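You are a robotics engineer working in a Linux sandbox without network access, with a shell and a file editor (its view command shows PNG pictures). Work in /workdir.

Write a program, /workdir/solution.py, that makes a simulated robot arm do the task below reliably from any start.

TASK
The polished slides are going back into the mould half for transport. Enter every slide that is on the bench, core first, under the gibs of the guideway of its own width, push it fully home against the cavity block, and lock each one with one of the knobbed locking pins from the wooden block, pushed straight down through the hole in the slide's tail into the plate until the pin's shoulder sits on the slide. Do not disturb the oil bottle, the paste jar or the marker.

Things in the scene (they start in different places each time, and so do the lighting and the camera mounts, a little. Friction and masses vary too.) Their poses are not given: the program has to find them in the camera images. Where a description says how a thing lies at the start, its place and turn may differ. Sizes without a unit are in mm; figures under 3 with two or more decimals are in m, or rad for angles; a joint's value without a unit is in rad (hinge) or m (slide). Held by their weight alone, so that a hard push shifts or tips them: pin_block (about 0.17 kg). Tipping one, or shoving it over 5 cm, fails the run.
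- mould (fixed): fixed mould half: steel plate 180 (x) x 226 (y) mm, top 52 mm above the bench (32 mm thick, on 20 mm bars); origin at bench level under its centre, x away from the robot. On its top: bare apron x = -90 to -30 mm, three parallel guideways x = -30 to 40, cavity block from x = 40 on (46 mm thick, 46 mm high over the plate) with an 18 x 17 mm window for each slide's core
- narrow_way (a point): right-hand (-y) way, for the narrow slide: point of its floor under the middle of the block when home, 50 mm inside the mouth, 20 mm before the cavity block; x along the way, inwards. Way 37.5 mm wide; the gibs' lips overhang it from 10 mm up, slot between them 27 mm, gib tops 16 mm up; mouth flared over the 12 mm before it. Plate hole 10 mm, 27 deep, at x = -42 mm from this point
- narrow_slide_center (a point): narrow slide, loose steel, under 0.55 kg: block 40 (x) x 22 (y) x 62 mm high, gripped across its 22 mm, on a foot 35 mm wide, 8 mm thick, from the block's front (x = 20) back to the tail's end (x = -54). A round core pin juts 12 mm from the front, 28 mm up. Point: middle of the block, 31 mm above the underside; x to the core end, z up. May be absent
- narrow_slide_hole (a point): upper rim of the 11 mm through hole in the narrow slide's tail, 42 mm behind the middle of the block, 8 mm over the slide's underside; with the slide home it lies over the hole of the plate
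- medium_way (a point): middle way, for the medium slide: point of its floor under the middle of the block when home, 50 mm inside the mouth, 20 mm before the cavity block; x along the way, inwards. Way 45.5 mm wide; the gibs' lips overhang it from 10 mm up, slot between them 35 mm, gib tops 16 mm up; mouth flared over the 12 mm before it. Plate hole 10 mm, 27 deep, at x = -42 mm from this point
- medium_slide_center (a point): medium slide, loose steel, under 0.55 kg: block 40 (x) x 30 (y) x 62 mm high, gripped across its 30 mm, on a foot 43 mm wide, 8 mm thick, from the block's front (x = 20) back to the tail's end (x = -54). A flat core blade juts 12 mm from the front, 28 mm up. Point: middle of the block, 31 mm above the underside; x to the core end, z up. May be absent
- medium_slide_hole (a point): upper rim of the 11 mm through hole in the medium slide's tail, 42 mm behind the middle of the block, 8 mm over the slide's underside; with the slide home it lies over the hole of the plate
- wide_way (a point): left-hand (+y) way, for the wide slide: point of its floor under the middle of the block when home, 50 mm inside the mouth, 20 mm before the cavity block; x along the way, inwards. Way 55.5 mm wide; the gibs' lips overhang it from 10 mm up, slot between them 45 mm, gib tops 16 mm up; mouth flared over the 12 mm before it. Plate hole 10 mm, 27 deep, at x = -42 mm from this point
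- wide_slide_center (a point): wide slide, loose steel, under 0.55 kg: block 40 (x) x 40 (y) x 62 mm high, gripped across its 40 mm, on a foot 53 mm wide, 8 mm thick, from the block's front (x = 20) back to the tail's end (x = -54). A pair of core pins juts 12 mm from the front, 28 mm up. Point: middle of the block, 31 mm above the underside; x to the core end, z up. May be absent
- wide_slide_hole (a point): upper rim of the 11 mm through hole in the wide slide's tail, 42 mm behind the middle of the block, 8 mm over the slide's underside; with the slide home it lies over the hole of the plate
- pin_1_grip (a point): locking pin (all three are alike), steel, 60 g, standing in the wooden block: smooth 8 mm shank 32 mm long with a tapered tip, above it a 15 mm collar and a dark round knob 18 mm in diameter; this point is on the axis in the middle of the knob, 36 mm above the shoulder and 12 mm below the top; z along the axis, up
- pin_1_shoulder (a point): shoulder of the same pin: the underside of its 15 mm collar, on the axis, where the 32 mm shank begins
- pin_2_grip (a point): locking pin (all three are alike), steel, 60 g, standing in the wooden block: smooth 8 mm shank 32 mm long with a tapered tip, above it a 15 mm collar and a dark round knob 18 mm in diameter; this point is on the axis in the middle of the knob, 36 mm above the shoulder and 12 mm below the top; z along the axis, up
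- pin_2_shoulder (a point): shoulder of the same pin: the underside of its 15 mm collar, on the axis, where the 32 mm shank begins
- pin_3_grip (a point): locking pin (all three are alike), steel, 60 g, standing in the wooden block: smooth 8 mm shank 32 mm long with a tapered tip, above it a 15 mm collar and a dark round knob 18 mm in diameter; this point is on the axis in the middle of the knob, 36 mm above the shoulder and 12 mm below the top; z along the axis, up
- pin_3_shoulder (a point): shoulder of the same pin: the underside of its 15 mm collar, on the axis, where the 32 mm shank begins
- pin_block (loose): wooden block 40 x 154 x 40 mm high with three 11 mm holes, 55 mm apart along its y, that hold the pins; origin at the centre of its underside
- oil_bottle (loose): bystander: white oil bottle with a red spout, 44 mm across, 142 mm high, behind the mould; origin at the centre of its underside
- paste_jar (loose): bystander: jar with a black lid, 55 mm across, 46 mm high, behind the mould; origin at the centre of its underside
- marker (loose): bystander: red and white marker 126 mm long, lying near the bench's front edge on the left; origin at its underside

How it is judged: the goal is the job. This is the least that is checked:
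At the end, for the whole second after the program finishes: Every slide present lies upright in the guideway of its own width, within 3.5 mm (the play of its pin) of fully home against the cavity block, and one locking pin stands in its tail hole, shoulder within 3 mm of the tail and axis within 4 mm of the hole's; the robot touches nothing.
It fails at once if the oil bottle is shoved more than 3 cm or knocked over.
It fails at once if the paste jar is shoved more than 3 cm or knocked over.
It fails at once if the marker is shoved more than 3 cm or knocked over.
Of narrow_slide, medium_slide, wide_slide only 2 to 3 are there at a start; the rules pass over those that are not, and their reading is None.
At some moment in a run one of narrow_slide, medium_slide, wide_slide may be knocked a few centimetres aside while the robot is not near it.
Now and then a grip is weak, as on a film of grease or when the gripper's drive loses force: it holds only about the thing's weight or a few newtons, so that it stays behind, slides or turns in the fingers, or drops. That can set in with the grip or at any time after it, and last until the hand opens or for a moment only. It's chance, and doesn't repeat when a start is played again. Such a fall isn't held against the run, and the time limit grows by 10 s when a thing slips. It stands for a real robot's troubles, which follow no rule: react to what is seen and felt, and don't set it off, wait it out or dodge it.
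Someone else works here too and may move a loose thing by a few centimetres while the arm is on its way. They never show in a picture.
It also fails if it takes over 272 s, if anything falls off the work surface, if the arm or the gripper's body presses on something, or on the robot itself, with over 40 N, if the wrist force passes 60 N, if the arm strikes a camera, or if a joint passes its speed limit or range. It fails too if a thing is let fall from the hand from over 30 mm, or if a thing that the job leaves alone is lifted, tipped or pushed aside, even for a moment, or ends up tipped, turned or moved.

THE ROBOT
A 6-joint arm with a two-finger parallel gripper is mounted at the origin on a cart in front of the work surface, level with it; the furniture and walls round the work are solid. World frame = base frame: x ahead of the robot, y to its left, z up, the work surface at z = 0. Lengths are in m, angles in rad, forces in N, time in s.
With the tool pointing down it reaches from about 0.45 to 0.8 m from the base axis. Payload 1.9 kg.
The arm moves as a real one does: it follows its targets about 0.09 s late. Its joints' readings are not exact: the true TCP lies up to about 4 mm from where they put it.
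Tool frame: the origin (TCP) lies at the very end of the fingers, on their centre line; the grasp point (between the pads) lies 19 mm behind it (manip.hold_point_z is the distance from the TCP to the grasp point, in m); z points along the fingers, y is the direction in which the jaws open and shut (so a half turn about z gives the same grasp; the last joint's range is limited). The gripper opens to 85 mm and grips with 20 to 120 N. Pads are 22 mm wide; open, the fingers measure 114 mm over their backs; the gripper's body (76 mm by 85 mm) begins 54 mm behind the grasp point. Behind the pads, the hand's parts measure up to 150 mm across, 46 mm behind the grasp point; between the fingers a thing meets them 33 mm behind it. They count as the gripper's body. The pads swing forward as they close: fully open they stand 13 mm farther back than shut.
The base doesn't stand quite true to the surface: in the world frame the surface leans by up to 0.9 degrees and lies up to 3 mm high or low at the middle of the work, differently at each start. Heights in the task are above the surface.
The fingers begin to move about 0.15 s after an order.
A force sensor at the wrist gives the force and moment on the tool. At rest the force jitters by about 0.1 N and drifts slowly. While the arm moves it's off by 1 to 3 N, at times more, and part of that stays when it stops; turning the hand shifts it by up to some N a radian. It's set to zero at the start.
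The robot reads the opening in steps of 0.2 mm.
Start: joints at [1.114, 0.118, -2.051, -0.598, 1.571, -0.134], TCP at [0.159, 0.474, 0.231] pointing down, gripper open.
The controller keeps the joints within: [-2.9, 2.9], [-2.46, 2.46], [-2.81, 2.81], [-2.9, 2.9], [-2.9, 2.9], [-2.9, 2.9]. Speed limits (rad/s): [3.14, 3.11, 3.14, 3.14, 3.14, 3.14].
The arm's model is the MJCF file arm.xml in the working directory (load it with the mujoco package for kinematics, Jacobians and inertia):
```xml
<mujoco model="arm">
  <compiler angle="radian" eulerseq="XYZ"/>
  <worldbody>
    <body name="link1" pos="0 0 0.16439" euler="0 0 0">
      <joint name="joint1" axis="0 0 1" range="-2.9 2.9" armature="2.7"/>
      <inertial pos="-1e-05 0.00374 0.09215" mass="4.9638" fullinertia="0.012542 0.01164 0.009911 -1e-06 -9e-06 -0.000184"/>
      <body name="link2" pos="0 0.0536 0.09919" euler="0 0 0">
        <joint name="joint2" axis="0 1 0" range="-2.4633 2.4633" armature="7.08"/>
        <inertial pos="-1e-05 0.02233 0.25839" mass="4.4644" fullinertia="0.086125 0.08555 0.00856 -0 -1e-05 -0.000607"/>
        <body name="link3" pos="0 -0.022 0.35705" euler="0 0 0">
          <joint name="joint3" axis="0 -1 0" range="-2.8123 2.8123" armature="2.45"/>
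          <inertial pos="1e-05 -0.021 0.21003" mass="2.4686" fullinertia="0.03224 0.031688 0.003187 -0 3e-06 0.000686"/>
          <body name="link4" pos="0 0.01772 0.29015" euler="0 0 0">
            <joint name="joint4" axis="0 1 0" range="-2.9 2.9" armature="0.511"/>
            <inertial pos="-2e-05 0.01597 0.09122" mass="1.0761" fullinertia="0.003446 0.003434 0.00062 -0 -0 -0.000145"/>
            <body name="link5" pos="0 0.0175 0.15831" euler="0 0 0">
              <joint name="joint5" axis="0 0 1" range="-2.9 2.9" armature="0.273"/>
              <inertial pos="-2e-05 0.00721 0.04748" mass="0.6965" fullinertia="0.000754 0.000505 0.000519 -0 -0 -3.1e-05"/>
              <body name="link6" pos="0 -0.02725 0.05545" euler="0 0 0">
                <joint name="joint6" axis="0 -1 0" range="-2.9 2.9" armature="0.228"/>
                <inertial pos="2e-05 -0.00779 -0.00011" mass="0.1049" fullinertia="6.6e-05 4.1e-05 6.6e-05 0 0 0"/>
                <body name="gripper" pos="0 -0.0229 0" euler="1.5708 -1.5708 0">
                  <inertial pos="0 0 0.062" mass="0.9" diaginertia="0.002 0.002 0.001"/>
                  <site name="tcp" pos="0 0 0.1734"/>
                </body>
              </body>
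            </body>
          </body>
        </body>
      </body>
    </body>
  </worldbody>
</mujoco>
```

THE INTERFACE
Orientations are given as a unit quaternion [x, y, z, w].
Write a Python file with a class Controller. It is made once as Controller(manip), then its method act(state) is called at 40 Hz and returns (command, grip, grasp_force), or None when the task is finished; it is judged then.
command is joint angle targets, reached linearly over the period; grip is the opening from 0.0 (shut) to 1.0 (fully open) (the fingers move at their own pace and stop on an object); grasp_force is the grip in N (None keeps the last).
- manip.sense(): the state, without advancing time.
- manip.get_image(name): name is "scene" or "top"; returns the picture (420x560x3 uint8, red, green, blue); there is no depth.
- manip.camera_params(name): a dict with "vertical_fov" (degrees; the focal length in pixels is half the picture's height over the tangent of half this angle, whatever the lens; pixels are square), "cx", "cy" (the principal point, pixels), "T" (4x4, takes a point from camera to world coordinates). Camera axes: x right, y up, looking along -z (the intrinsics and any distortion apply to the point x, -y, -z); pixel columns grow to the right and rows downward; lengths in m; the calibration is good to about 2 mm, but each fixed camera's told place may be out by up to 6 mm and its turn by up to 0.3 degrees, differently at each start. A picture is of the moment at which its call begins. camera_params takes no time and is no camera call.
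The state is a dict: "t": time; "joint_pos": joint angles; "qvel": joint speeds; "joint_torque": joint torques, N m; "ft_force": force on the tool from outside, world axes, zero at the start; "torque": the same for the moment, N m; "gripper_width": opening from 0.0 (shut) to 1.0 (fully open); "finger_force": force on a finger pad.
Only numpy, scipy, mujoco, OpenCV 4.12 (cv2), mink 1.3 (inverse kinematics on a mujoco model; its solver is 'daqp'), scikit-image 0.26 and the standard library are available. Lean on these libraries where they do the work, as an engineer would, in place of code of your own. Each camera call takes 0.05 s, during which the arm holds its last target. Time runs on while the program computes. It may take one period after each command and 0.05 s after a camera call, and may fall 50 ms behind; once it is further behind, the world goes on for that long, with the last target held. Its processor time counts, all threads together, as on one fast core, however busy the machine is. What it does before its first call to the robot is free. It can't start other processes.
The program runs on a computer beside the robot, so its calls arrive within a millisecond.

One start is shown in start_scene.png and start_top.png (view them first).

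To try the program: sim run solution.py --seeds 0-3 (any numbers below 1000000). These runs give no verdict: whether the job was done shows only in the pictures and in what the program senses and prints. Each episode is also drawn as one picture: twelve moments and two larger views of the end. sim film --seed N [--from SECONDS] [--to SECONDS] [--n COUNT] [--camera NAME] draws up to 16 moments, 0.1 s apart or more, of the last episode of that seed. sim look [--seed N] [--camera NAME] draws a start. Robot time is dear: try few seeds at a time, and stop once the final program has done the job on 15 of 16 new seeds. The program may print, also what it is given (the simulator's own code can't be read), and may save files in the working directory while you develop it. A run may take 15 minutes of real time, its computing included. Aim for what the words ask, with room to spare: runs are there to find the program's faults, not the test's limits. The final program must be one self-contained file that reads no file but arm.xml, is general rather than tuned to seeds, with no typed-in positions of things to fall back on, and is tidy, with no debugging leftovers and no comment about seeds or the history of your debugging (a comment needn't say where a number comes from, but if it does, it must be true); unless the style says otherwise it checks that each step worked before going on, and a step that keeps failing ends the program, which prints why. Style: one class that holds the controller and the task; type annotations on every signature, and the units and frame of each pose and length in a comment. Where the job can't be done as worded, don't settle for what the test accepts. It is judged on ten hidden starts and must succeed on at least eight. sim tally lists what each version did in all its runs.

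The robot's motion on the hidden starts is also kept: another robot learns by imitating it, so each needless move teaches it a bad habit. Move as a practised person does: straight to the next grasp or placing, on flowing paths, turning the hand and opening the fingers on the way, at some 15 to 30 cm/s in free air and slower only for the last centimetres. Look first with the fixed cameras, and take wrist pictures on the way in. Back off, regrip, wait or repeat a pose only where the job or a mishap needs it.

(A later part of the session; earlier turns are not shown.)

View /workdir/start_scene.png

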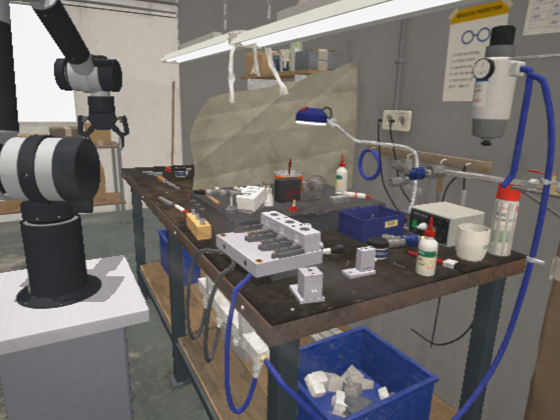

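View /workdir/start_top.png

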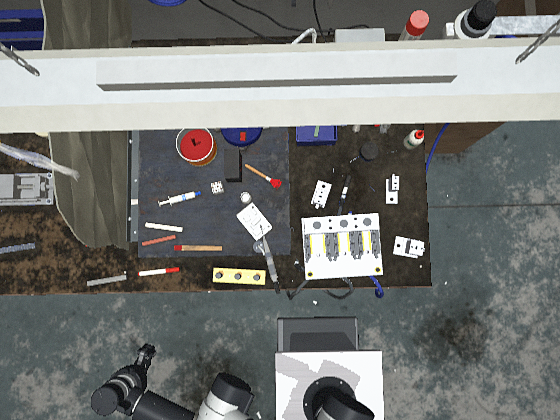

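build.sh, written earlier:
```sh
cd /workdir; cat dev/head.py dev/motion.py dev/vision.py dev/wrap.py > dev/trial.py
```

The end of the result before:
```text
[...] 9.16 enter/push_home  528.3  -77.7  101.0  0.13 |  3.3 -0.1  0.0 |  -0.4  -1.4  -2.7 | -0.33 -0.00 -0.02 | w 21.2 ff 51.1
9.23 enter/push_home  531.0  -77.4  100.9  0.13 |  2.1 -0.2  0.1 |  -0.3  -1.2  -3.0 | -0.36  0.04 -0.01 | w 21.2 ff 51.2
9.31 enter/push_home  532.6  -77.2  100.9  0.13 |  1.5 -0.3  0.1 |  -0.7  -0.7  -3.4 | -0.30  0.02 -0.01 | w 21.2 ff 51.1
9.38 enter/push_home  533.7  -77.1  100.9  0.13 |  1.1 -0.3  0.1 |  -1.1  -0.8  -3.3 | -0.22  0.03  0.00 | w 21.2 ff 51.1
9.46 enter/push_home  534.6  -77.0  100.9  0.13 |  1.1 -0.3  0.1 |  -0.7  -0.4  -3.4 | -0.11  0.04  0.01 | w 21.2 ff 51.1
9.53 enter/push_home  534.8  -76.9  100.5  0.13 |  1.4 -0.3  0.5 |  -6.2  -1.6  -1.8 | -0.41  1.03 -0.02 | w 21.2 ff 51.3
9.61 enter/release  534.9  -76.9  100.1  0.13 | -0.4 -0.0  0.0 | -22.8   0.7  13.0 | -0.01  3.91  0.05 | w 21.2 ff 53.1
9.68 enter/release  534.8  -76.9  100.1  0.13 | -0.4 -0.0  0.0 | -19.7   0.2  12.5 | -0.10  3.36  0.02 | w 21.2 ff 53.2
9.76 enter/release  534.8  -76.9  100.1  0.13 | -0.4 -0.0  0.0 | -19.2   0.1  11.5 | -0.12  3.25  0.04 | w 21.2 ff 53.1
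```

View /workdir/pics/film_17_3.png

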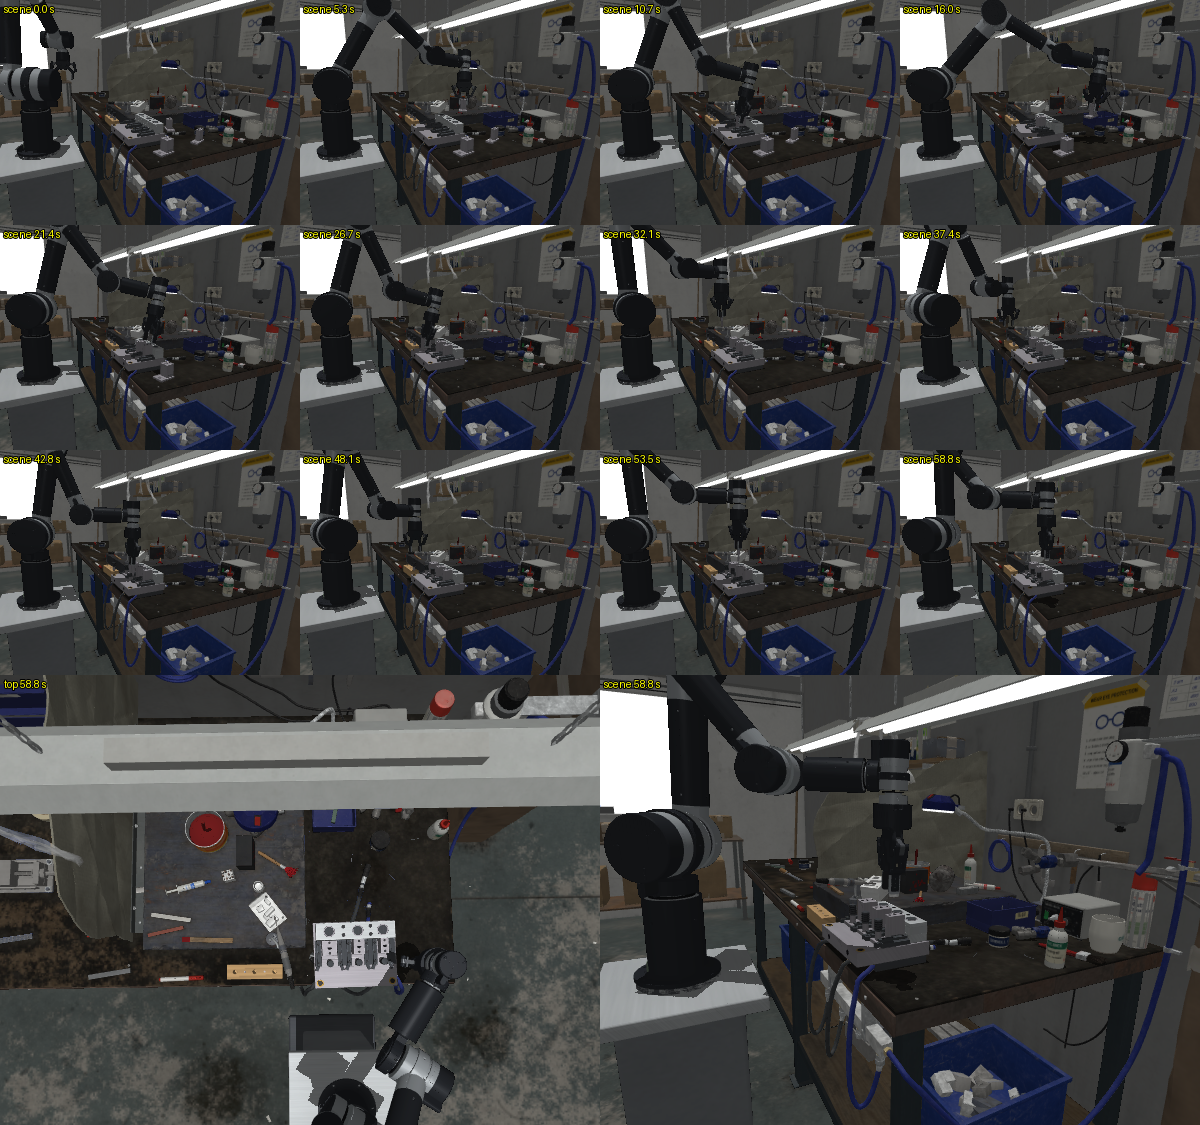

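```bash
cd /workdir; cat > /tmp/ed.py <<'E'
import re
class F:
    def __init__(s,p): s.p='/workdir/dev/'+p; s.s=open(s.p).read()
    def r(s,a,b,n=1):
        assert s.s.count(a)>=1,a
        assert n==0 or s.s.count(a)==n,(a,s.s.count(a))
        s.s=s.s.replace(a,b)
    def fn(s,name,new):
        a=s.s.index('    def %s('%name); m=re.search(r'\n(    def |    @static|    # ----)',s.s[a+8:]); b=a+8+m.start()+1 if m else len(s.s)
        s.s=s.s[:a]+(new.strip('\n')+'\n\n' if new else '')+s.s[b:]
    def w(s): open(s.p,'w').write(s.s)
E
cat > /tmp/e1.py <<'E'
from ed import F
h=F('head.py')
h.r("FIRM, LIGHT = 50.0, 20.0                    # N; the light grip slips before the wrist is overloaded","GRIP = 22.0                                 # N, light: things slip before the wrist is overloaded")
h.w()
m=F('motion.py')
m.r("self.opening, self.grip = STROKE, FIRM              # m, N, as commanded","self.opening = STROKE                               # m, as commanded")
m.r("self.opening / STROKE, self.grip","self.opening / STROKE, GRIP")
m.r('''        self.offset = np.zeros(3)                           # m, arm frame minus seen frame
        self.spread = np.eye(2) * 0.003 ** 2                # m^2, covariance of its x and y
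        self.pin_offset: Array | None = None                # m, where a pin sat minus its aim
''','''        # Arm frame against seen frame: shift in x and y (m), slope of the bench along x and y.
        self.offset = np.zeros(4)
        self.spread = np.diag([0.0035, 0.0035, 0.008, 0.008]) ** 2      # its covariance
        self.pin_shift = np.zeros(2)                        # m, where a pin went in less its aim
''')
m.r("        self.holes: dict[str, Array] = {}                   # tail holes at home, m, arm frame","        self.homed: dict[str, float] = {}                   # the others: felt y of the way, m")
m.r("self.holes","self.homed",0) 
m.fn('_enter','''
    def _enter(self, name: str) -> Steps:
        """Take a slide from wherever it stands and bring it home in its way."""
        careful = name in self.unsure
        while True:
            if name in self.unsure:
                yield from self._find_again(name)
            slide = self.poses[name]
            x, y, yaw = self._in_mould(slide)
            in_way = (slide[2] == PLATE_TOP and x > ENTRY_X and abs(y - WAY_Y[name]) < 0.004
                      and abs(yaw) < 0.12)
            if in_way:
                slide = self._way_pose(name, x)
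            pick, entry, turn = self._plan_grasp(name, slide)
            self.opening = WIDTH[name] + (0.018 if slide[2] else 0.026)
            if (yield from self._approach(name, pick, SLIDE_TOP - SLIDE_GRIP[2], careful)):
                self.unsure.add(name)
                yield from self._grasp(WIDTH[name])
                if not turn:
                    break
                yield from self._turn_slide(name, turn)

        grip_x = self._heading(slide) @ (self.hand[:3] - slide[:3])
        if not in_way:
            yield from self._set_on_apron(name, entry)
        yield from self._push_home(name, grip_x, self._heading(slide))
        self.unsure.discard(name)
        self.loose.remove(name)
        yield from self._release(WIDTH[name] + 0.018, look=True)
''')
m.r("np.r_[self._place(slide, SLIDE_GRIP) + self.offset, slide[3]","np.r_[self._to_arm(self._place(slide, SLIDE_GRIP)), slide[3]")
m.r("        self.unsure.add(name)\n        self.grip = LIGHT\n        yield from self._run(self._timed(np.array([self.target, self.target + 0.004","        yield from self._run(self._timed(np.array([self.target, self.target + 0.004")
m.fn('_set_on_apron','''
    def _set_on_apron(self, name: str, entry: Array) -> Steps:
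        """Carry the held slide to the front of its way and lower it until it touches the plate."""
        span = np.r_[0, 0, (entry - self.target)[:2]]
        margin = 0.002 + 2 * self._doubt(span)
        height = self._ceiling(entry, 0.075, name) + SLIDE_GRIP[2] + 0.020
        try:
            path = yield from self._lift(entry + margin * UP, height, 0.0)
            if (yield from self._run(path)) and not (yield from self._lower(entry[2] - 0.012)):
                raise RuntimeError("the slide did not meet the apron")
        finally:
            if not self.held:       # it lies about where the hand lost it
                self.poses[name] = np.r_[self.hand[:2], 0.0, self.poses[name][3]]
        if np.linalg.norm(self.hand[:2] - entry[:2]) > 0.010:
            raise RuntimeError("the slide struck something")
        self.poses[name], self.taken_at = self._way_pose(name, ENTRY_X), entry
        early = self.hand[2] - entry[2]
        self.dbg('landed', early * 1e3, margin * 1e3)
        if self.slipped or early > margin + 0.003:
            yield from self._regrip(entry)
            self.slipped = True
        else:
            self._learn(span, span @ self.offset + early, 0.0012)
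''')
m.r('''        self.grip = LIGHT
        home =''','''        home =''')
m.r('''        lever = (axes[:, 0] - heading)[:2]
        home_x = grip_x + lever @ self.offset[:2]       # of the hand, from home along the way
        doubt = np.sqrt(lever @ self.spread @ lever + 0.0015 ** 2)
''','''        lever = np.r_[(axes[:, 0] - heading)[:2], 0, 0]
        home_x = grip_x + lever @ self.offset           # of the hand, from home along the way
        doubt = self._doubt(lever)
''')
m.r('''            self.slipped = True
            yield from self._regrip(self.target)
            self.grip = LIGHT
''','''            yield from self._regrip(self.target)
            self.slipped = True
''')
m.r("self._learn(axes[:2, 1], found[1]","self._learn(np.r_[axes[:2, 1], 0, 0], found[1]")
m.r("        self.homed[name] = self._place(home, (HOLE_X, found[1], TAIL_TOP + self.offset[2]))","        self.homed[name] = found[1]")
m.fn('_learn','''
    def _to_arm(self, point: Array) -> Array:
        """A point (m) of the seen frame in the arm frame."""
        return point + np.r_[self.offset[:2], self.offset[2:] @ (point[:2] - self.poses["mould"][:2])]

    def _doubt(self, weights: Array) -> float:
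        """Standard deviation (m) of a contact foreseen at weights times the frames' offset."""
        return float(np.sqrt(weights @ self.spread @ weights + 0.0015 ** 2))

    def _learn(self, weights: Array, value: float, error: float) -> None:
        """Kalman update: weights times the frames' offset was measured as value +- error (m)."""
        gain = self.spread @ weights / (weights @ self.spread @ weights + error ** 2)
        self.offset += gain * (value - weights @ self.offset)
        self.spread -= np.outer(gain, weights @ self.spread)
''')
m.fn('_lock','''
    def _lock(self, name: str) -> Steps:
        """Fetch a pin and push it down through the tail of a slide."""
        careful = "block" in self.unsure
        while True:
            if "block" in self.unsure:
                yield from self._find_again("block")
            if not self.pins:
                raise RuntimeError("no pin is left in the block")
            block = self.poses["block"]
            pick = np.r_[self._to_arm(self._place(block, (0, self.pins[0], BLOCK_TOP + PIN_GRIP))),
                         block[3] + np.pi / 2, 0]
            self.opening = KNOB + 0.022
            if (yield from self._approach("block", pick, PIN_TOP - PIN_GRIP, careful)):
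                break
        picture = self.manip.get_image("top")
        self._inspect(picture)
        if self.loose:
            return
        self.unsure.add("block")
        yield from self._grasp(KNOB)

        home = self.poses[name]
        hole = np.array([HOLE_X + self._heading(home)[:2] @ self.offset[:2], self.homed[name], 0])
        aim = self._place(home, hole)[:2]
        seat = np.r_[aim + self.pin_shift, self._to_arm(self._knob(name))[2] - PIN_TOP + PIN_GRIP,
                     home[3], 0]
        span = np.r_[0, 0, (seat - pick)[:2]]
        margin = 0.001 + 2 * self._doubt(span)
        path = yield from self._lift(seat + (SHANK + max(margin, 0.005)) * UP,
                                     CLUTTER_TOP + SHANK + PIN_GRIP + 0.015, SHANK)
        moment = self._last_sight(path, self._silhouette("top", self.shapes[name], home, 2), 0.99)
        if not (yield from self._run(path[:moment])):
            raise RuntimeError("the pin struck something")
        self._inspect(self.manip.get_image("top"))
        if name in self.loose:
            yield from self._brake(path[moment:])
            raise RuntimeError("the slide has been shifted")
        yield from self._run(path[moment:])
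        yield from self._seat_pin(seat, margin)
        self.dbg('pin', name, (self.target[:2] - aim) * 1e3, (self.hand[2] - seat[2]) * 1e3, margin * 1e3, self.slipped)
        if not self.slipped:
            self.pin_shift = self.target[:2] - aim
            self._learn(span, span @ self.offset + self.hand[2] - seat[2], 0.0012)
        self.pins.pop(0)
        self.locked[name] = picture
        yield from self._release(KNOB + 0.022, look=True)
''')
m.r("def _seat_pin(self, seat: Array, doubt: float)","def _seat_pin(self, seat: Array, margin: float)")
m.r("good to doubt (m)","good to margin (m)")
m.r("quick = seat[2] + doubt + 0.002, rim - TAIL_TOP - doubt\n            touched = yield from self._lower(seat[2] - 0.015, 1.5 * CREEP, quick, 6.0)","quick = seat[2] + margin, rim - margin\n            touched = yield from self._lower(seat[2] - 0.015, quick, 6.0)")
m.r("SHANK - TAIL_TOP / 2 - doubt:","SHANK - TAIL_TOP / 2 - margin or self.slipped:")
m.fn('_approach','''
    def _approach(self, name: str, pick: Array, top: float, careful: bool) -> Steps:
        """Bring the open hand to pick, round a thing whose top is top (m) over the grasp point.

        The thing is looked at once more, as late as the arm leaves it in sight; false if it has
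        moved.  A careful approach passes the top slowly.
        """
        level = pick[2] + top + FINGER_TIP      # the finger ends pass the top here
        height = max(self._ceiling(pick, 0.075) + FINGER_TIP + 0.025, level + 0.05)
        if careful:
            path = self._timed(self._route(np.r_[pick[:2], level + 0.006, pick[3:]], height), CREEP)
        else:
            path = self._timed(self._route(pick, height))
        if name in self.pictures:
            high = np.flatnonzero(path[:, 2] > level + 0.04)[-1]
            outline = self._silhouette("top", self._loose_shape(name), self.poses[name], 0)
            moment = self._last_sight(path[:high], outline, 0.3)
            if not (yield from self._run(path[:moment])):
                raise RuntimeError("the hand struck something")
            path, picture = path[moment:], self.manip.get_image("top")
            if self._has_moved(name, picture):
                usable = self._uncovered(self.state["joint_pos"])
                yield from self._brake(path)
                if not self._follow(name, picture, usable):
                    self.unsure.add(name)
                return False
        free = yield from self._run(path)
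        if free and careful:
            free = not (yield from self._lower(level - 0.007)) and (yield from self._move(pick, 0.1))
        if not free:
            self.unsure.add(name)
            raise RuntimeError("the fingers landed on something")
        return True

    def _last_sight(self, path: Array, outline: Array, share: float) -> int:
        """The last period of a timed path at which the arm, lagging, leaves that share of a mask
        of the top picture in sight."""
        for moment in range(len(path), 4, -4):
            if self._uncovered(self._solve(path[moment - 4]))[outline].mean() > share:
                return moment
        return 0
''')
m.r('''Close the fingers firmly on''','''Close the fingers on''')
m.r("self.opening, self.grip, self.slipped = 0.0, FIRM, False","self.opening, self.slipped = 0.0, False")
m.r('self.state["finger_force"] > 8','self.state["finger_force"] > 0.2 * GRIP')
m.r("            self.unsure.update(self.loose)\n","")
m.fn('_release','''
    def _lift(self, goal: Array, height: float, slowly: float) -> Steps:
        """Start to carry the held thing to goal, at height (m) and slowly for the first stretch
        (m); if the grip gives as it leaves its place, take it afresh.  Returns the rest of the
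        timed path."""
        for retries in (2, 1, 0):
            path = self._timed(self._route(goal, height), CREEP, slowly=slowly)
            while path[0, 2] < self.taken_at[2] + 0.025 and not (self.slipped and retries):
                if not (yield from self._run(path[:1])):
                    raise RuntimeError("it does not come free")
                path = path[1:]
            if not (self.slipped and retries):
                break
            print(f"{self.state['t']:.1f} s: the grip is weak, taking it afresh")
            yield from self._brake(path)
            yield from self._lower(self.taken_at[2], (self.taken_at[2] + 0.004, np.inf))
            yield from self._regrip(self.taken_at)
        return path

    def _release(self, opening: float, look: bool = False) -> Steps:
        """Open the fingers to the given width (m) and wait until they are well on their way;
        look uses the wait for a picture."""
        self.held, self.opening = 0.0, opening
        for tick in range(round(1.0 / DT)):
            yield self._command(self.target)
            if look and tick == 0:
                self._refresh()
            if self.state["gripper_width"] * STROKE > opening - 0.010:
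                break
''')
m.fn('_regrip','''
    def _regrip(self, pose: Array) -> Steps:
        """Let the held thing settle where it stands and take it afresh at the given hand pose."""
        width = self.held
        yield from self._release(width + 0.016)
        yield from self._move(pose, 0.08)
        yield from self._grasp(width)
''')
m.r('self.held and self.grip == FIRM and self.state["finger_force"] < 0.6 * FIRM','self.held and self.state["finger_force"] < 0.6 * GRIP')
m.fn('_put_back','''
    def _put_back(self) -> Steps:
        """After a mishap: come to rest, and set down whatever is still held where it was taken."""
        for _ in range(4):
            yield self._command(self.target)
        width = self.held
        if not width:
            return
        try:
            if self.target[2] > self.taken_at[2] + 0.010:
                above = self.taken_at + (0.006 + SHANK * (width == KNOB)) * UP
                height = self._ceiling(above, 0.075) + SHANK + PIN_GRIP + 0.015
                yield from self._run(self._timed(self._route(above, height), CREEP))
            if width == KNOB:
                yield from self._seat_pin(self.taken_at, 0.004)
            else:
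                yield from self._lower(self.taken_at[2] - 0.012)
        except RuntimeError as trouble:
            print(f"putting it back: {trouble}")
        yield from self._release(width + 0.018)
''')
m.fn('_halt','''
    def _brake(self, path: Array) -> Steps:
        """Come to rest along what is left of a timed path."""
        ticks = np.cumsum(np.linspace(0.85, 0, 7)) - 1
        path = np.r_[[self.target], path]
        for pose in np.array([np.interp(ticks + 1, range(len(path)), c) for c in path.T]).T:
            yield self._command(pose)
''')
m.r("        ticks = np.cumsum(np.linspace(0.85, 0, 7)) - 1\n","        ticks = np.cumsum(np.linspace(0.85, 0, 7))\n")
m.r("np.interp(ticks + 1,","np.interp(ticks,")
m.r("Height (m, arm frame) of the tallest","Height (m) of the tallest")
m.r(".max(initial=clutter) + self.offset[2]",".max(initial=clutter)")
m.r('''final: float = 0.0, top: float = SPEED) -> Array:
        """One hand pose per period along a path, from the present speed to final (m/s)."""''','''final: float = 0.0, top: float = SPEED,
               slowly: float = 0.0) -> Array:
        """One hand pose per period along a path, from the present speed to final, at up to top
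        (m/s).  The first stretch slowly (m) is taken at a pace at which the arm keeps its line."""''')
m.r("        square[0], square[-1] =","        square[s < slowly] = 0.06 ** 2\n        square[0], square[-1] =")
m.r('''floor: float, speed: float = CREEP, quick: tuple[float, float] = (0.0, 0.0),
''','''floor: float, quick: tuple[float, float] = (0.0, 0.0),
''')
m.r("else speed\n","else 1.5 * CREEP\n")
m.w()
v=F('vision.py')
v.r("self.holes","self.homed",0)
v.r("self._learn(across, across @","self._learn(np.r_[across, 0, 0], across @")
v.r("                self.background[covered] = np.median(image[bench])","                ring = self._silhouette(\"top\", self.shapes[name], pose, 6) & bench & ~covered\n                self.background[covered] = np.median(image[ring])")
v.r('''picture: Array) -> View:
        """A top picture, just taken, made ready for finding the named loose thing."""
        usable = self._uncovered(self.state["joint_pos"])
''','''picture: Array, usable: Array) -> View:
        """A top picture and its usable pixels, made ready for finding the named loose thing."""
''')
v.r("usable &= ~self._silhouette","usable = usable & ~self._silhouette")
v.r('self._view("block", picture)','self._view("block", picture, everywhere)')
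v.r("def _has_moved(self, name: str)","def _has_moved(self, name: str, picture: Array)")
v.r('self._view(name, self.manip.get_image("top"))','self._view(name, picture, self._uncovered(self.state["joint_pos"]))')
v.r("        view, shape = self._view(name, picture), self._loose_shape(name)","        view = self._view(name, picture, self._uncovered(self.state[\"joint_pos\"]))\n        shape = self._loose_shape(name)")
v.r('''    def _find_again(''','''    def _follow(self, name: str, picture: Array, usable: Array) -> bool:
        """Take up the pose of a thing that may have been shifted a little; false if the picture
        does not show it well."""
        shape, near = self._loose_shape(name), self.poses[name]
        pose, _, share = self._match(self._view(name, picture, usable), shape, near, 0.045,
                                     near[3] + np.arange(-0.45, 0.46, 0.15))
        self.dbg('follow', name, (pose - near) * 1e3, share, usable[self._silhouette("top", shape, pose, 0)].mean())
        if share < 0.55 or usable[self._silhouette("top", shape, pose, 0)].mean() < 0.6:
            return False
        self.poses[name] = pose
        self.pictures[name] = np.where(usable[..., None], picture, np.uint8(ORIGINAL))
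        self.unsure.discard(name)
        return True

    def _refresh(self) -> None:
        """Bring the poses of the loose things up to date, as far as they are in sight."""
        picture, usable = self.manip.get_image("top"), self._uncovered(self.state["joint_pos"])
        for name in self.loose or ["block"] * bool(self.pins):
            if name in self.unsure or name in self.pictures and self._has_moved(name, picture):
                self._follow(name, picture, usable)

    def _find_again(''')
v.r("        self.pictures[name] = np.where(usable[..., None], picture, np.uint8(ORIGINAL))\n","        self.pictures[name] = picture, usable\n")
v.r("dict.fromkeys([*self.loose, \"block\"], picture)","dict.fromkeys([*self.loose, \"block\"], (picture, everywhere))")
v.r("        self.pictures[name] = picture\n","        self.pictures[name] = picture, view[3]\n")
v.r('''        before = (self._wood if name == "block" else self._steel)(self.pictures[name])
''','''        _, before, _, usable = self._view(name, self.pictures[name][0], usable & self.pictures[name][1])
''')
v.w()
m=F('motion.py')
m.r("self.pictures: dict[str, Array] = {}                # top picture that gave a loose pose","self.pictures: dict[str, tuple[Array, Array]] = {}  # what gave a pose; its usable pixels")
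m.w()
E
cd /tmp && python e1.py && cd /workdir && sh dev/build.sh && sim run dev/trial.py --seeds 4-7 | cut -c1-260
```

```text
seed 4: ran (53.2 s, 0.55 s of it while the program computed)
  peaks (forces smoothed over 0.04 s; joint_speed as a share of its limit): {'wrist_N': 25.57, 'joint_speed': 0.52}
  printed:
    log 433858
       [0.0] [('wide', 373, 0.9), ('medium', 274, 0.87), ('narrow', 235, 0.88)]
       [0.0] survey {'mould': array([ 0.522, -0.017,  0.   , -0.12 ]), 'block': array([ 0.373,  0.3  ,  0.   , -0.105]), 'wide': array([0.704, 0.031, 0.   , 0.856]), 'narrow': array([ 0.527, -0.222,  0.   ,  0.742]), 'medium': array([ 0.647, -0.231,  0.   ,  1
       [3.2] look wide 294 0 0
       [6.9] landed 1.788 6.932
       [9.8] home wide [ 0.428 -0.455 47.583] -3.224 3.142 [ 0.337 -0.875  0.     0.   ] [ 3.052 -1.433 -5.264  0.71 ]
       [9.8] look narrow 378 0 0
       [9.8] look medium 444 0 0
       [11.1] look narrow 220 0 0
       [12.7] weak 10.432 [-0.001 -0.     0.003 -0.002  0.001]
    12.7 s: the grip is weak, taking it afresh
       [16.6] landed -0.719 5.746
       [19.4] home narrow [ 3.452 -0.984 45.446] -3.594 1.691 [ 0.256 -0.796  0.     0.   ] [ 4.869 -1.934 -5.096 -1.551]
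       [19.4] look medium 444 0 0
       [20.2] look medium 225 0 0
       [24.7] landed 0.978 5.999
       [27.4] home medium [ 5.353 -1.241 47.064] -3.159 1.947 [ 0.601 -1.04   0.     0.   ] [ 6.936 -2.186 -5.634  0.417]
       [27.4] look block 861 0 0
       [29.3] look block 393 0 0
       [30.1] inspect wide [0.391 0.173] 92.327 0.676
       [30.1] inspect narrow [0.093 1.068] 77.102 0.652
       [30.1] inspect medium [0.25 0.46] 82.185 0.679
       [32.5] inspect wide [0.405 0.177] 91.895 0.67
       [32.5] inspect narrow [0.094 1.064] 76.328 0.647
       [32.5] inspect medium [0.27  0.475] 81.991 0.677
       [34.9] touch 1.227 True [-1.238 -1.222 10.369 -0.223  0.299  0.001]
       [34.9] pin wide [0.777 0.   ] 1.227 4.576 False
       [35.0] follow block [-1.343 -0.3    0.    -0.466] 0.779 1.0
       [37.0] look block 573 0 0
       [37.6] inspect pin wide 44 0.614
       [37.6] inspect narrow [0.088 1.064] 76.983 0.651
       [37.6] inspect medium [0.254 0.471] 82.415 0.68
       [40.2] inspect pin wide 1 0.0
       [40.2] inspect narrow [0.084 1.068] 77.048 0.653
       [40.2] inspect medium [0.26  0.467] 81.947 0.679
       [43.1] touch -5.381 True [-2.734  0.302 12.045  0.062  0.449 -0.007]
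       [43.1] pin medium [0.777 0.   ] -5.381 4.904 False
       [43.2] follow block [-0.375 -0.212  0.     5.397] 0.787 1.0
       [45.2] look block 316 0 0
       [45.8] inspect pin wide 44 0.636
       [45.8] inspect narrow [0.079 1.07 ] 76.832 0.65
       [45.8] inspect pin medium 48 0.604
       [48.3] inspect pin wide 0 False
       [48.3] inspect narrow [0.081 1.067] 76.884 0.651
       [48.3] inspect pin medium 0 False
       [50.5] touch 3.387 True [-1.839  0.312 11.797  0.103  0.441  0.001]
       [50.5] pin narrow [0.777 0.   ] 3.387 4.354 False
       [51.9] inspect pin wide 44 0.636
       [51.9] inspect pin narrow 48 0.792
       [51.9] inspect pin medium 48 0.604
    done: wide, medium, narrow home and locked
seed 5: ran (35.31 s, 0.41 s of it while the program computed)
  peaks (forces smoothed over 0.04 s; joint_speed as a share of its limit): {'wrist_N': 21.99, 'joint_speed': 0.5}
  printed:
    log 395833
       [0.0] [('wide', 322, 0.78), ('narrow', 201, 0.78)]
       [0.0] survey {'mould': array([ 0.52 , -0.01 ,  0.   , -0.064]), 'block': array([ 0.383,  0.273,  0.   , -0.113]), 'wide': array([ 0.543, -0.263,  0.   ,  4.428]), 'narrow': array([0.687, 0.005, 0.   , 4.471])} scene [ 1.349  0.    -3.752  0.   ] [ 0.517
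       [3.5] look narrow 224 0 0
       [7.7] landed -0.984 7.098
       [11.0] home narrow [ 2.393 -0.836 45.34 ] -4.756 5.341 [1.237 0.907 0.    0.   ] [ 3.958 -0.548  2.685  0.961]
       [11.0] look wide 559 0 0
       [12.7] look wide 285 0 0
       [16.3] landed 9.764 8.157
       [18.4] home wide [-2.591 -1.671 56.073] 3.491 1.95 [1.279 0.896 0.    0.   ] [ 3.059 -1.182 -5.047 23.907]
       [18.4] look block 821 0 0
       [19.9] look block 383 5 0
       [20.8] inspect narrow [0.277 0.515] 58.666 0.49
       [20.8] inspect wide [ 0.053 -0.661] 50.115 0.447
       [23.0] inspect narrow [0.285 0.508] 58.491 0.489
       [23.0] inspect wide [ 0.056 -0.712] 50.106 0.44
       [25.2] touch 3.765 True [-2.134 -0.47  19.704 -0.093  0.625 -0.006]
       [25.2] pin wide [0. 0.] 3.765 4.415 False
       [25.2] follow block [-1.344 -0.3    0.     0.275] 0.807 1.0
       [27.1] look block 496 0 0
       [27.7] inspect narrow [0.285 0.51 ] 58.12 0.486
       [27.7] inspect pin wide 44 0.568
       [30.4] inspect narrow [0.284 0.497] 59.069 0.493
       [30.4] inspect pin wide 0 False
       [32.7] touch 3.65 True [-2.587 -0.432 15.654 -0.155  0.474  0.002]
       [32.7] pin narrow [ 0.    -0.009] 3.65 4.795 False
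       [32.7] follow block [-0.553 -0.205  0.     8.977] 0.833 1.0
       [34.0] inspect pin narrow 39 0.872
       [34.0] inspect pin wide 44 0.568
    done: wide, narrow home and locked
seed 6: ran (41.25 s, 0.55 s of it while the program computed)
  peaks (forces smoothed over 0.04 s; joint_speed as a share of its limit): {'wrist_N': 14.64, 'joint_speed': 0.55}; upsets: ['medium_slide knocked at 21.0 s']
  printed:
    log 419137
       [0.0] [('wide', 367, 0.9), ('medium', 279, 0.87), ('narrow', 72, 0.22)]
       [0.0] survey {'mould': array([ 0.431, -0.134,  0.   , -0.028]), 'block': array([ 0.391,  0.276,  0.   , -0.022]), 'wide': array([0.584, 0.006, 0.   , 4.158]), 'medium': array([ 0.577, -0.239,  0.   ,  2.543])} scene [-2.929  0.     8.238  0.   ] [-1.164
       [3.4] look wide 180 0 0
       [7.5] landed 3.62 6.805
       [11.2] home wide [ 0.794  2.438 49.101] -5.448 5.751 [1.526 0.822 0.    0.   ] [  1.196   2.453 -10.45   -3.285]
       [11.2] look medium 393 0 0
       [12.2] look medium 160 0 0
       [16.6] landed 1.275 6.273
       [19.2] home medium [-2.44   2.745 47.315] 0.34 2.518 [ 1.826 -0.592  0.     0.   ] [  1.088   2.598 -12.595  -0.227]
       [19.2] look block 815 0 0
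       [22.8] look block 251 0 0
       [23.3] inspect wide [1.323 0.447] 106.03 0.667
       [23.3] inspect medium [0.966 0.665] 91.408 0.61
       [25.9] inspect wide [1.325 0.45 ] 105.71 0.662
       [25.9] inspect medium [0.958 0.654] 91.54 0.61
       [28.6] touch -0.765 True [-0.991  0.132 11.074  0.158  0.322  0.022]
       [28.6] pin wide [0.118 0.   ] -0.765 6.152 False
       [28.6] follow block [-1.295 -0.127  0.    -0.286] 0.76 1.0
       [30.9] look block 510 0 0
       [31.5] inspect pin wide 49 0.531
       [31.5] inspect medium [0.969 0.676] 91.025 0.612
       [32.1] weak 7.516 [-0.001 -0.001  0.003 -0.     0.002]
    32.1 s: the grip is weak, taking it afresh
       [35.8] inspect pin wide 43 0.558
       [35.8] inspect medium [0.961 0.663] 90.411 0.611
       [38.5] touch -1.074 True [-1.277  0.515 10.722  0.144  0.288 -0.018]
       [38.5] pin medium [ 0.118 -0.   ] -1.074 5.165 False
       [38.5] follow block [-0.68  -0.114  0.    12.192] 0.791 1.0
       [39.9] inspect pin wide 49 0.531
       [39.9] inspect pin medium 55 0.527
    done: wide, medium home and locked
seed 7: ran (51.09 s, 0.74 s of it while the program computed)
  peaks (forces smoothed over 0.04 s; joint_speed as a share of its limit): {'wrist_N': 32.44, 'joint_speed': 0.5}; upsets: ['medium_slide knocked at 30.2 s']
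  printed:
    log 409878
       [0.0] [('wide', 335, 0.89), ('medium', 292, 0.91), ('narrow', 52, 0.18)]
       [0.0] survey {'mould': array([ 0.517, -0.008,  0.   , -0.074]), 'block': array([0.387, 0.294, 0.   , 0.08 ]), 'medium': array([0.717, 0.042, 0.   , 0.986]), 'wide': array([ 0.604, -0.202,  0.   ,  1.022])} scene [-3.532  0.    -1.897  0.   ] [-1.344  0.
       [3.2] look medium 272 0 0
       [7.3] landed -3.123 7.308
       [10.1] home medium [-2.645 -0.463 43.763] -2.586 3.245 [ 0.445 -0.908  0.     0.   ] [-0.172 -0.678  8.639  1.527]
       [10.1] look wide 542 0 0
       [11.2] look wide 220 0 0
       [15.3] landed 3.583 7.645
       [17.9] home wide [-0.239 -0.69  50.096] -2.52 1.824 [ 0.476 -0.927  0.     0.   ] [ 1.328 -0.938  6.254 10.699]
       [17.9] look block 851 0 0
       [19.7] look block 290 0 0
       [20.4] inspect medium [-0.094 -0.24 ] 83.953 0.663
       [20.4] inspect wide [0.059 0.362] 82.108 0.6
       [22.8] inspect medium [-0.097 -0.237] 83.79 0.664
       [22.8] inspect wide [0.044 0.275] 79.98 0.576
       [25.3] touch 0.44 True [-6.808 -0.928 10.844 -0.175  1.457 -0.   ]
       [25.3] pin wide [-1.199  0.   ] 0.44 4.492 False
       [25.3] follow block [-0.403 -0.098  0.     1.941] 0.797 1.0
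       [27.3] look block 559 0 0
       [27.9] inspect medium [-0.098 -0.238] 84.166 0.665
       [27.9] inspect pin wide 42 0.738
       [30.6] inspect medium [-2.232  0.267] -1.656 -0.015
    the medium slide is not home
       [30.6] inspect pin wide 1 0.0
    30.8 s, locking the medium slide: the slide has been shifted
       [34.4] touch 0.914 True [-1.84  -1.552  9.206 -0.219  0.352  0.001]
       [35.5] inway (array([ 0.518, -0.014,  0.052, -0.067]), 63.713348388671875, 0.5781452965594542)
       [35.5] level (array([0.514, 0.062, 0.   , 3.067]), -0.007518112659454346, -0.028113566531645207) (0.052, 0.068)
       [35.5] level (array([0.511, 0.062, 0.052, 3.068]), -0.007784664630889893, -0.024374022287405372) (0.052, 0.068)
       [35.5] level (array([0.514, 0.062, 0.068, 3.067]), -0.0012325942516326904, -0.003748575934580778) (0.052, 0.068)
       [35.5] level (array([0.508, 0.062, 0.098, 3.068]), -0.00435677170753479, -0.014395311227886287) (0.052, 0.068)
       [35.5] again [(array([ 0.518, -0.014,  0.052, -0.067]), 63.713348388671875, 0.5781452965594542), (array([0.511, 0.062, 0.052, 3.068]), -0.007784664630889893, -0.024374022287405372), (array([0.514, 0.062, 0.068, 3.067]), -0.0012325942516326904, -0.003748
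       [37.3] look medium 226 1 0
       [40.4] home medium [-2.116 -1.925 45.198] 0.222 1.5 [0. 0. 0. 0.] [ 0.905 -1.237  6.376 10.077]
       [40.4] follow block [ 0.085 -0.05   0.    -2.835] 0.8 1.0
       [42.7] look block 580 0 0
       [43.3] inspect pin wide 42 0.738
       [43.3] inspect medium [-0.131 -0.667] 87.425 0.662
       [45.9] inspect pin wide 1 0.0
       [45.9] inspect medium [-0.137 -0.665] 87.699 0.665
       [48.4] touch -0.108 True [-6.906  2.236 11.413  0.466  1.604  0.005]
       [48.4] pin medium [-1.485 -0.   ] -0.108 4.739 False
       [48.5] follow block [-0.265  0.045  0.     4.712] 0.824 1.0
       [49.7] inspect pin wide 42 0.738
       [49.7] inspect pin medium 48 0.938
    done: wide, medium home and locked
seed 4 drawn, picture: /workdir/pics/film_21_4.png
seed 5 drawn, picture: /workdir/pics/film_21_5.png
seed 6 drawn, picture: /workdir/pics/film_21_6.png
seed 7 drawn, picture: /workdir/pics/film_21_7.png
4 run
```

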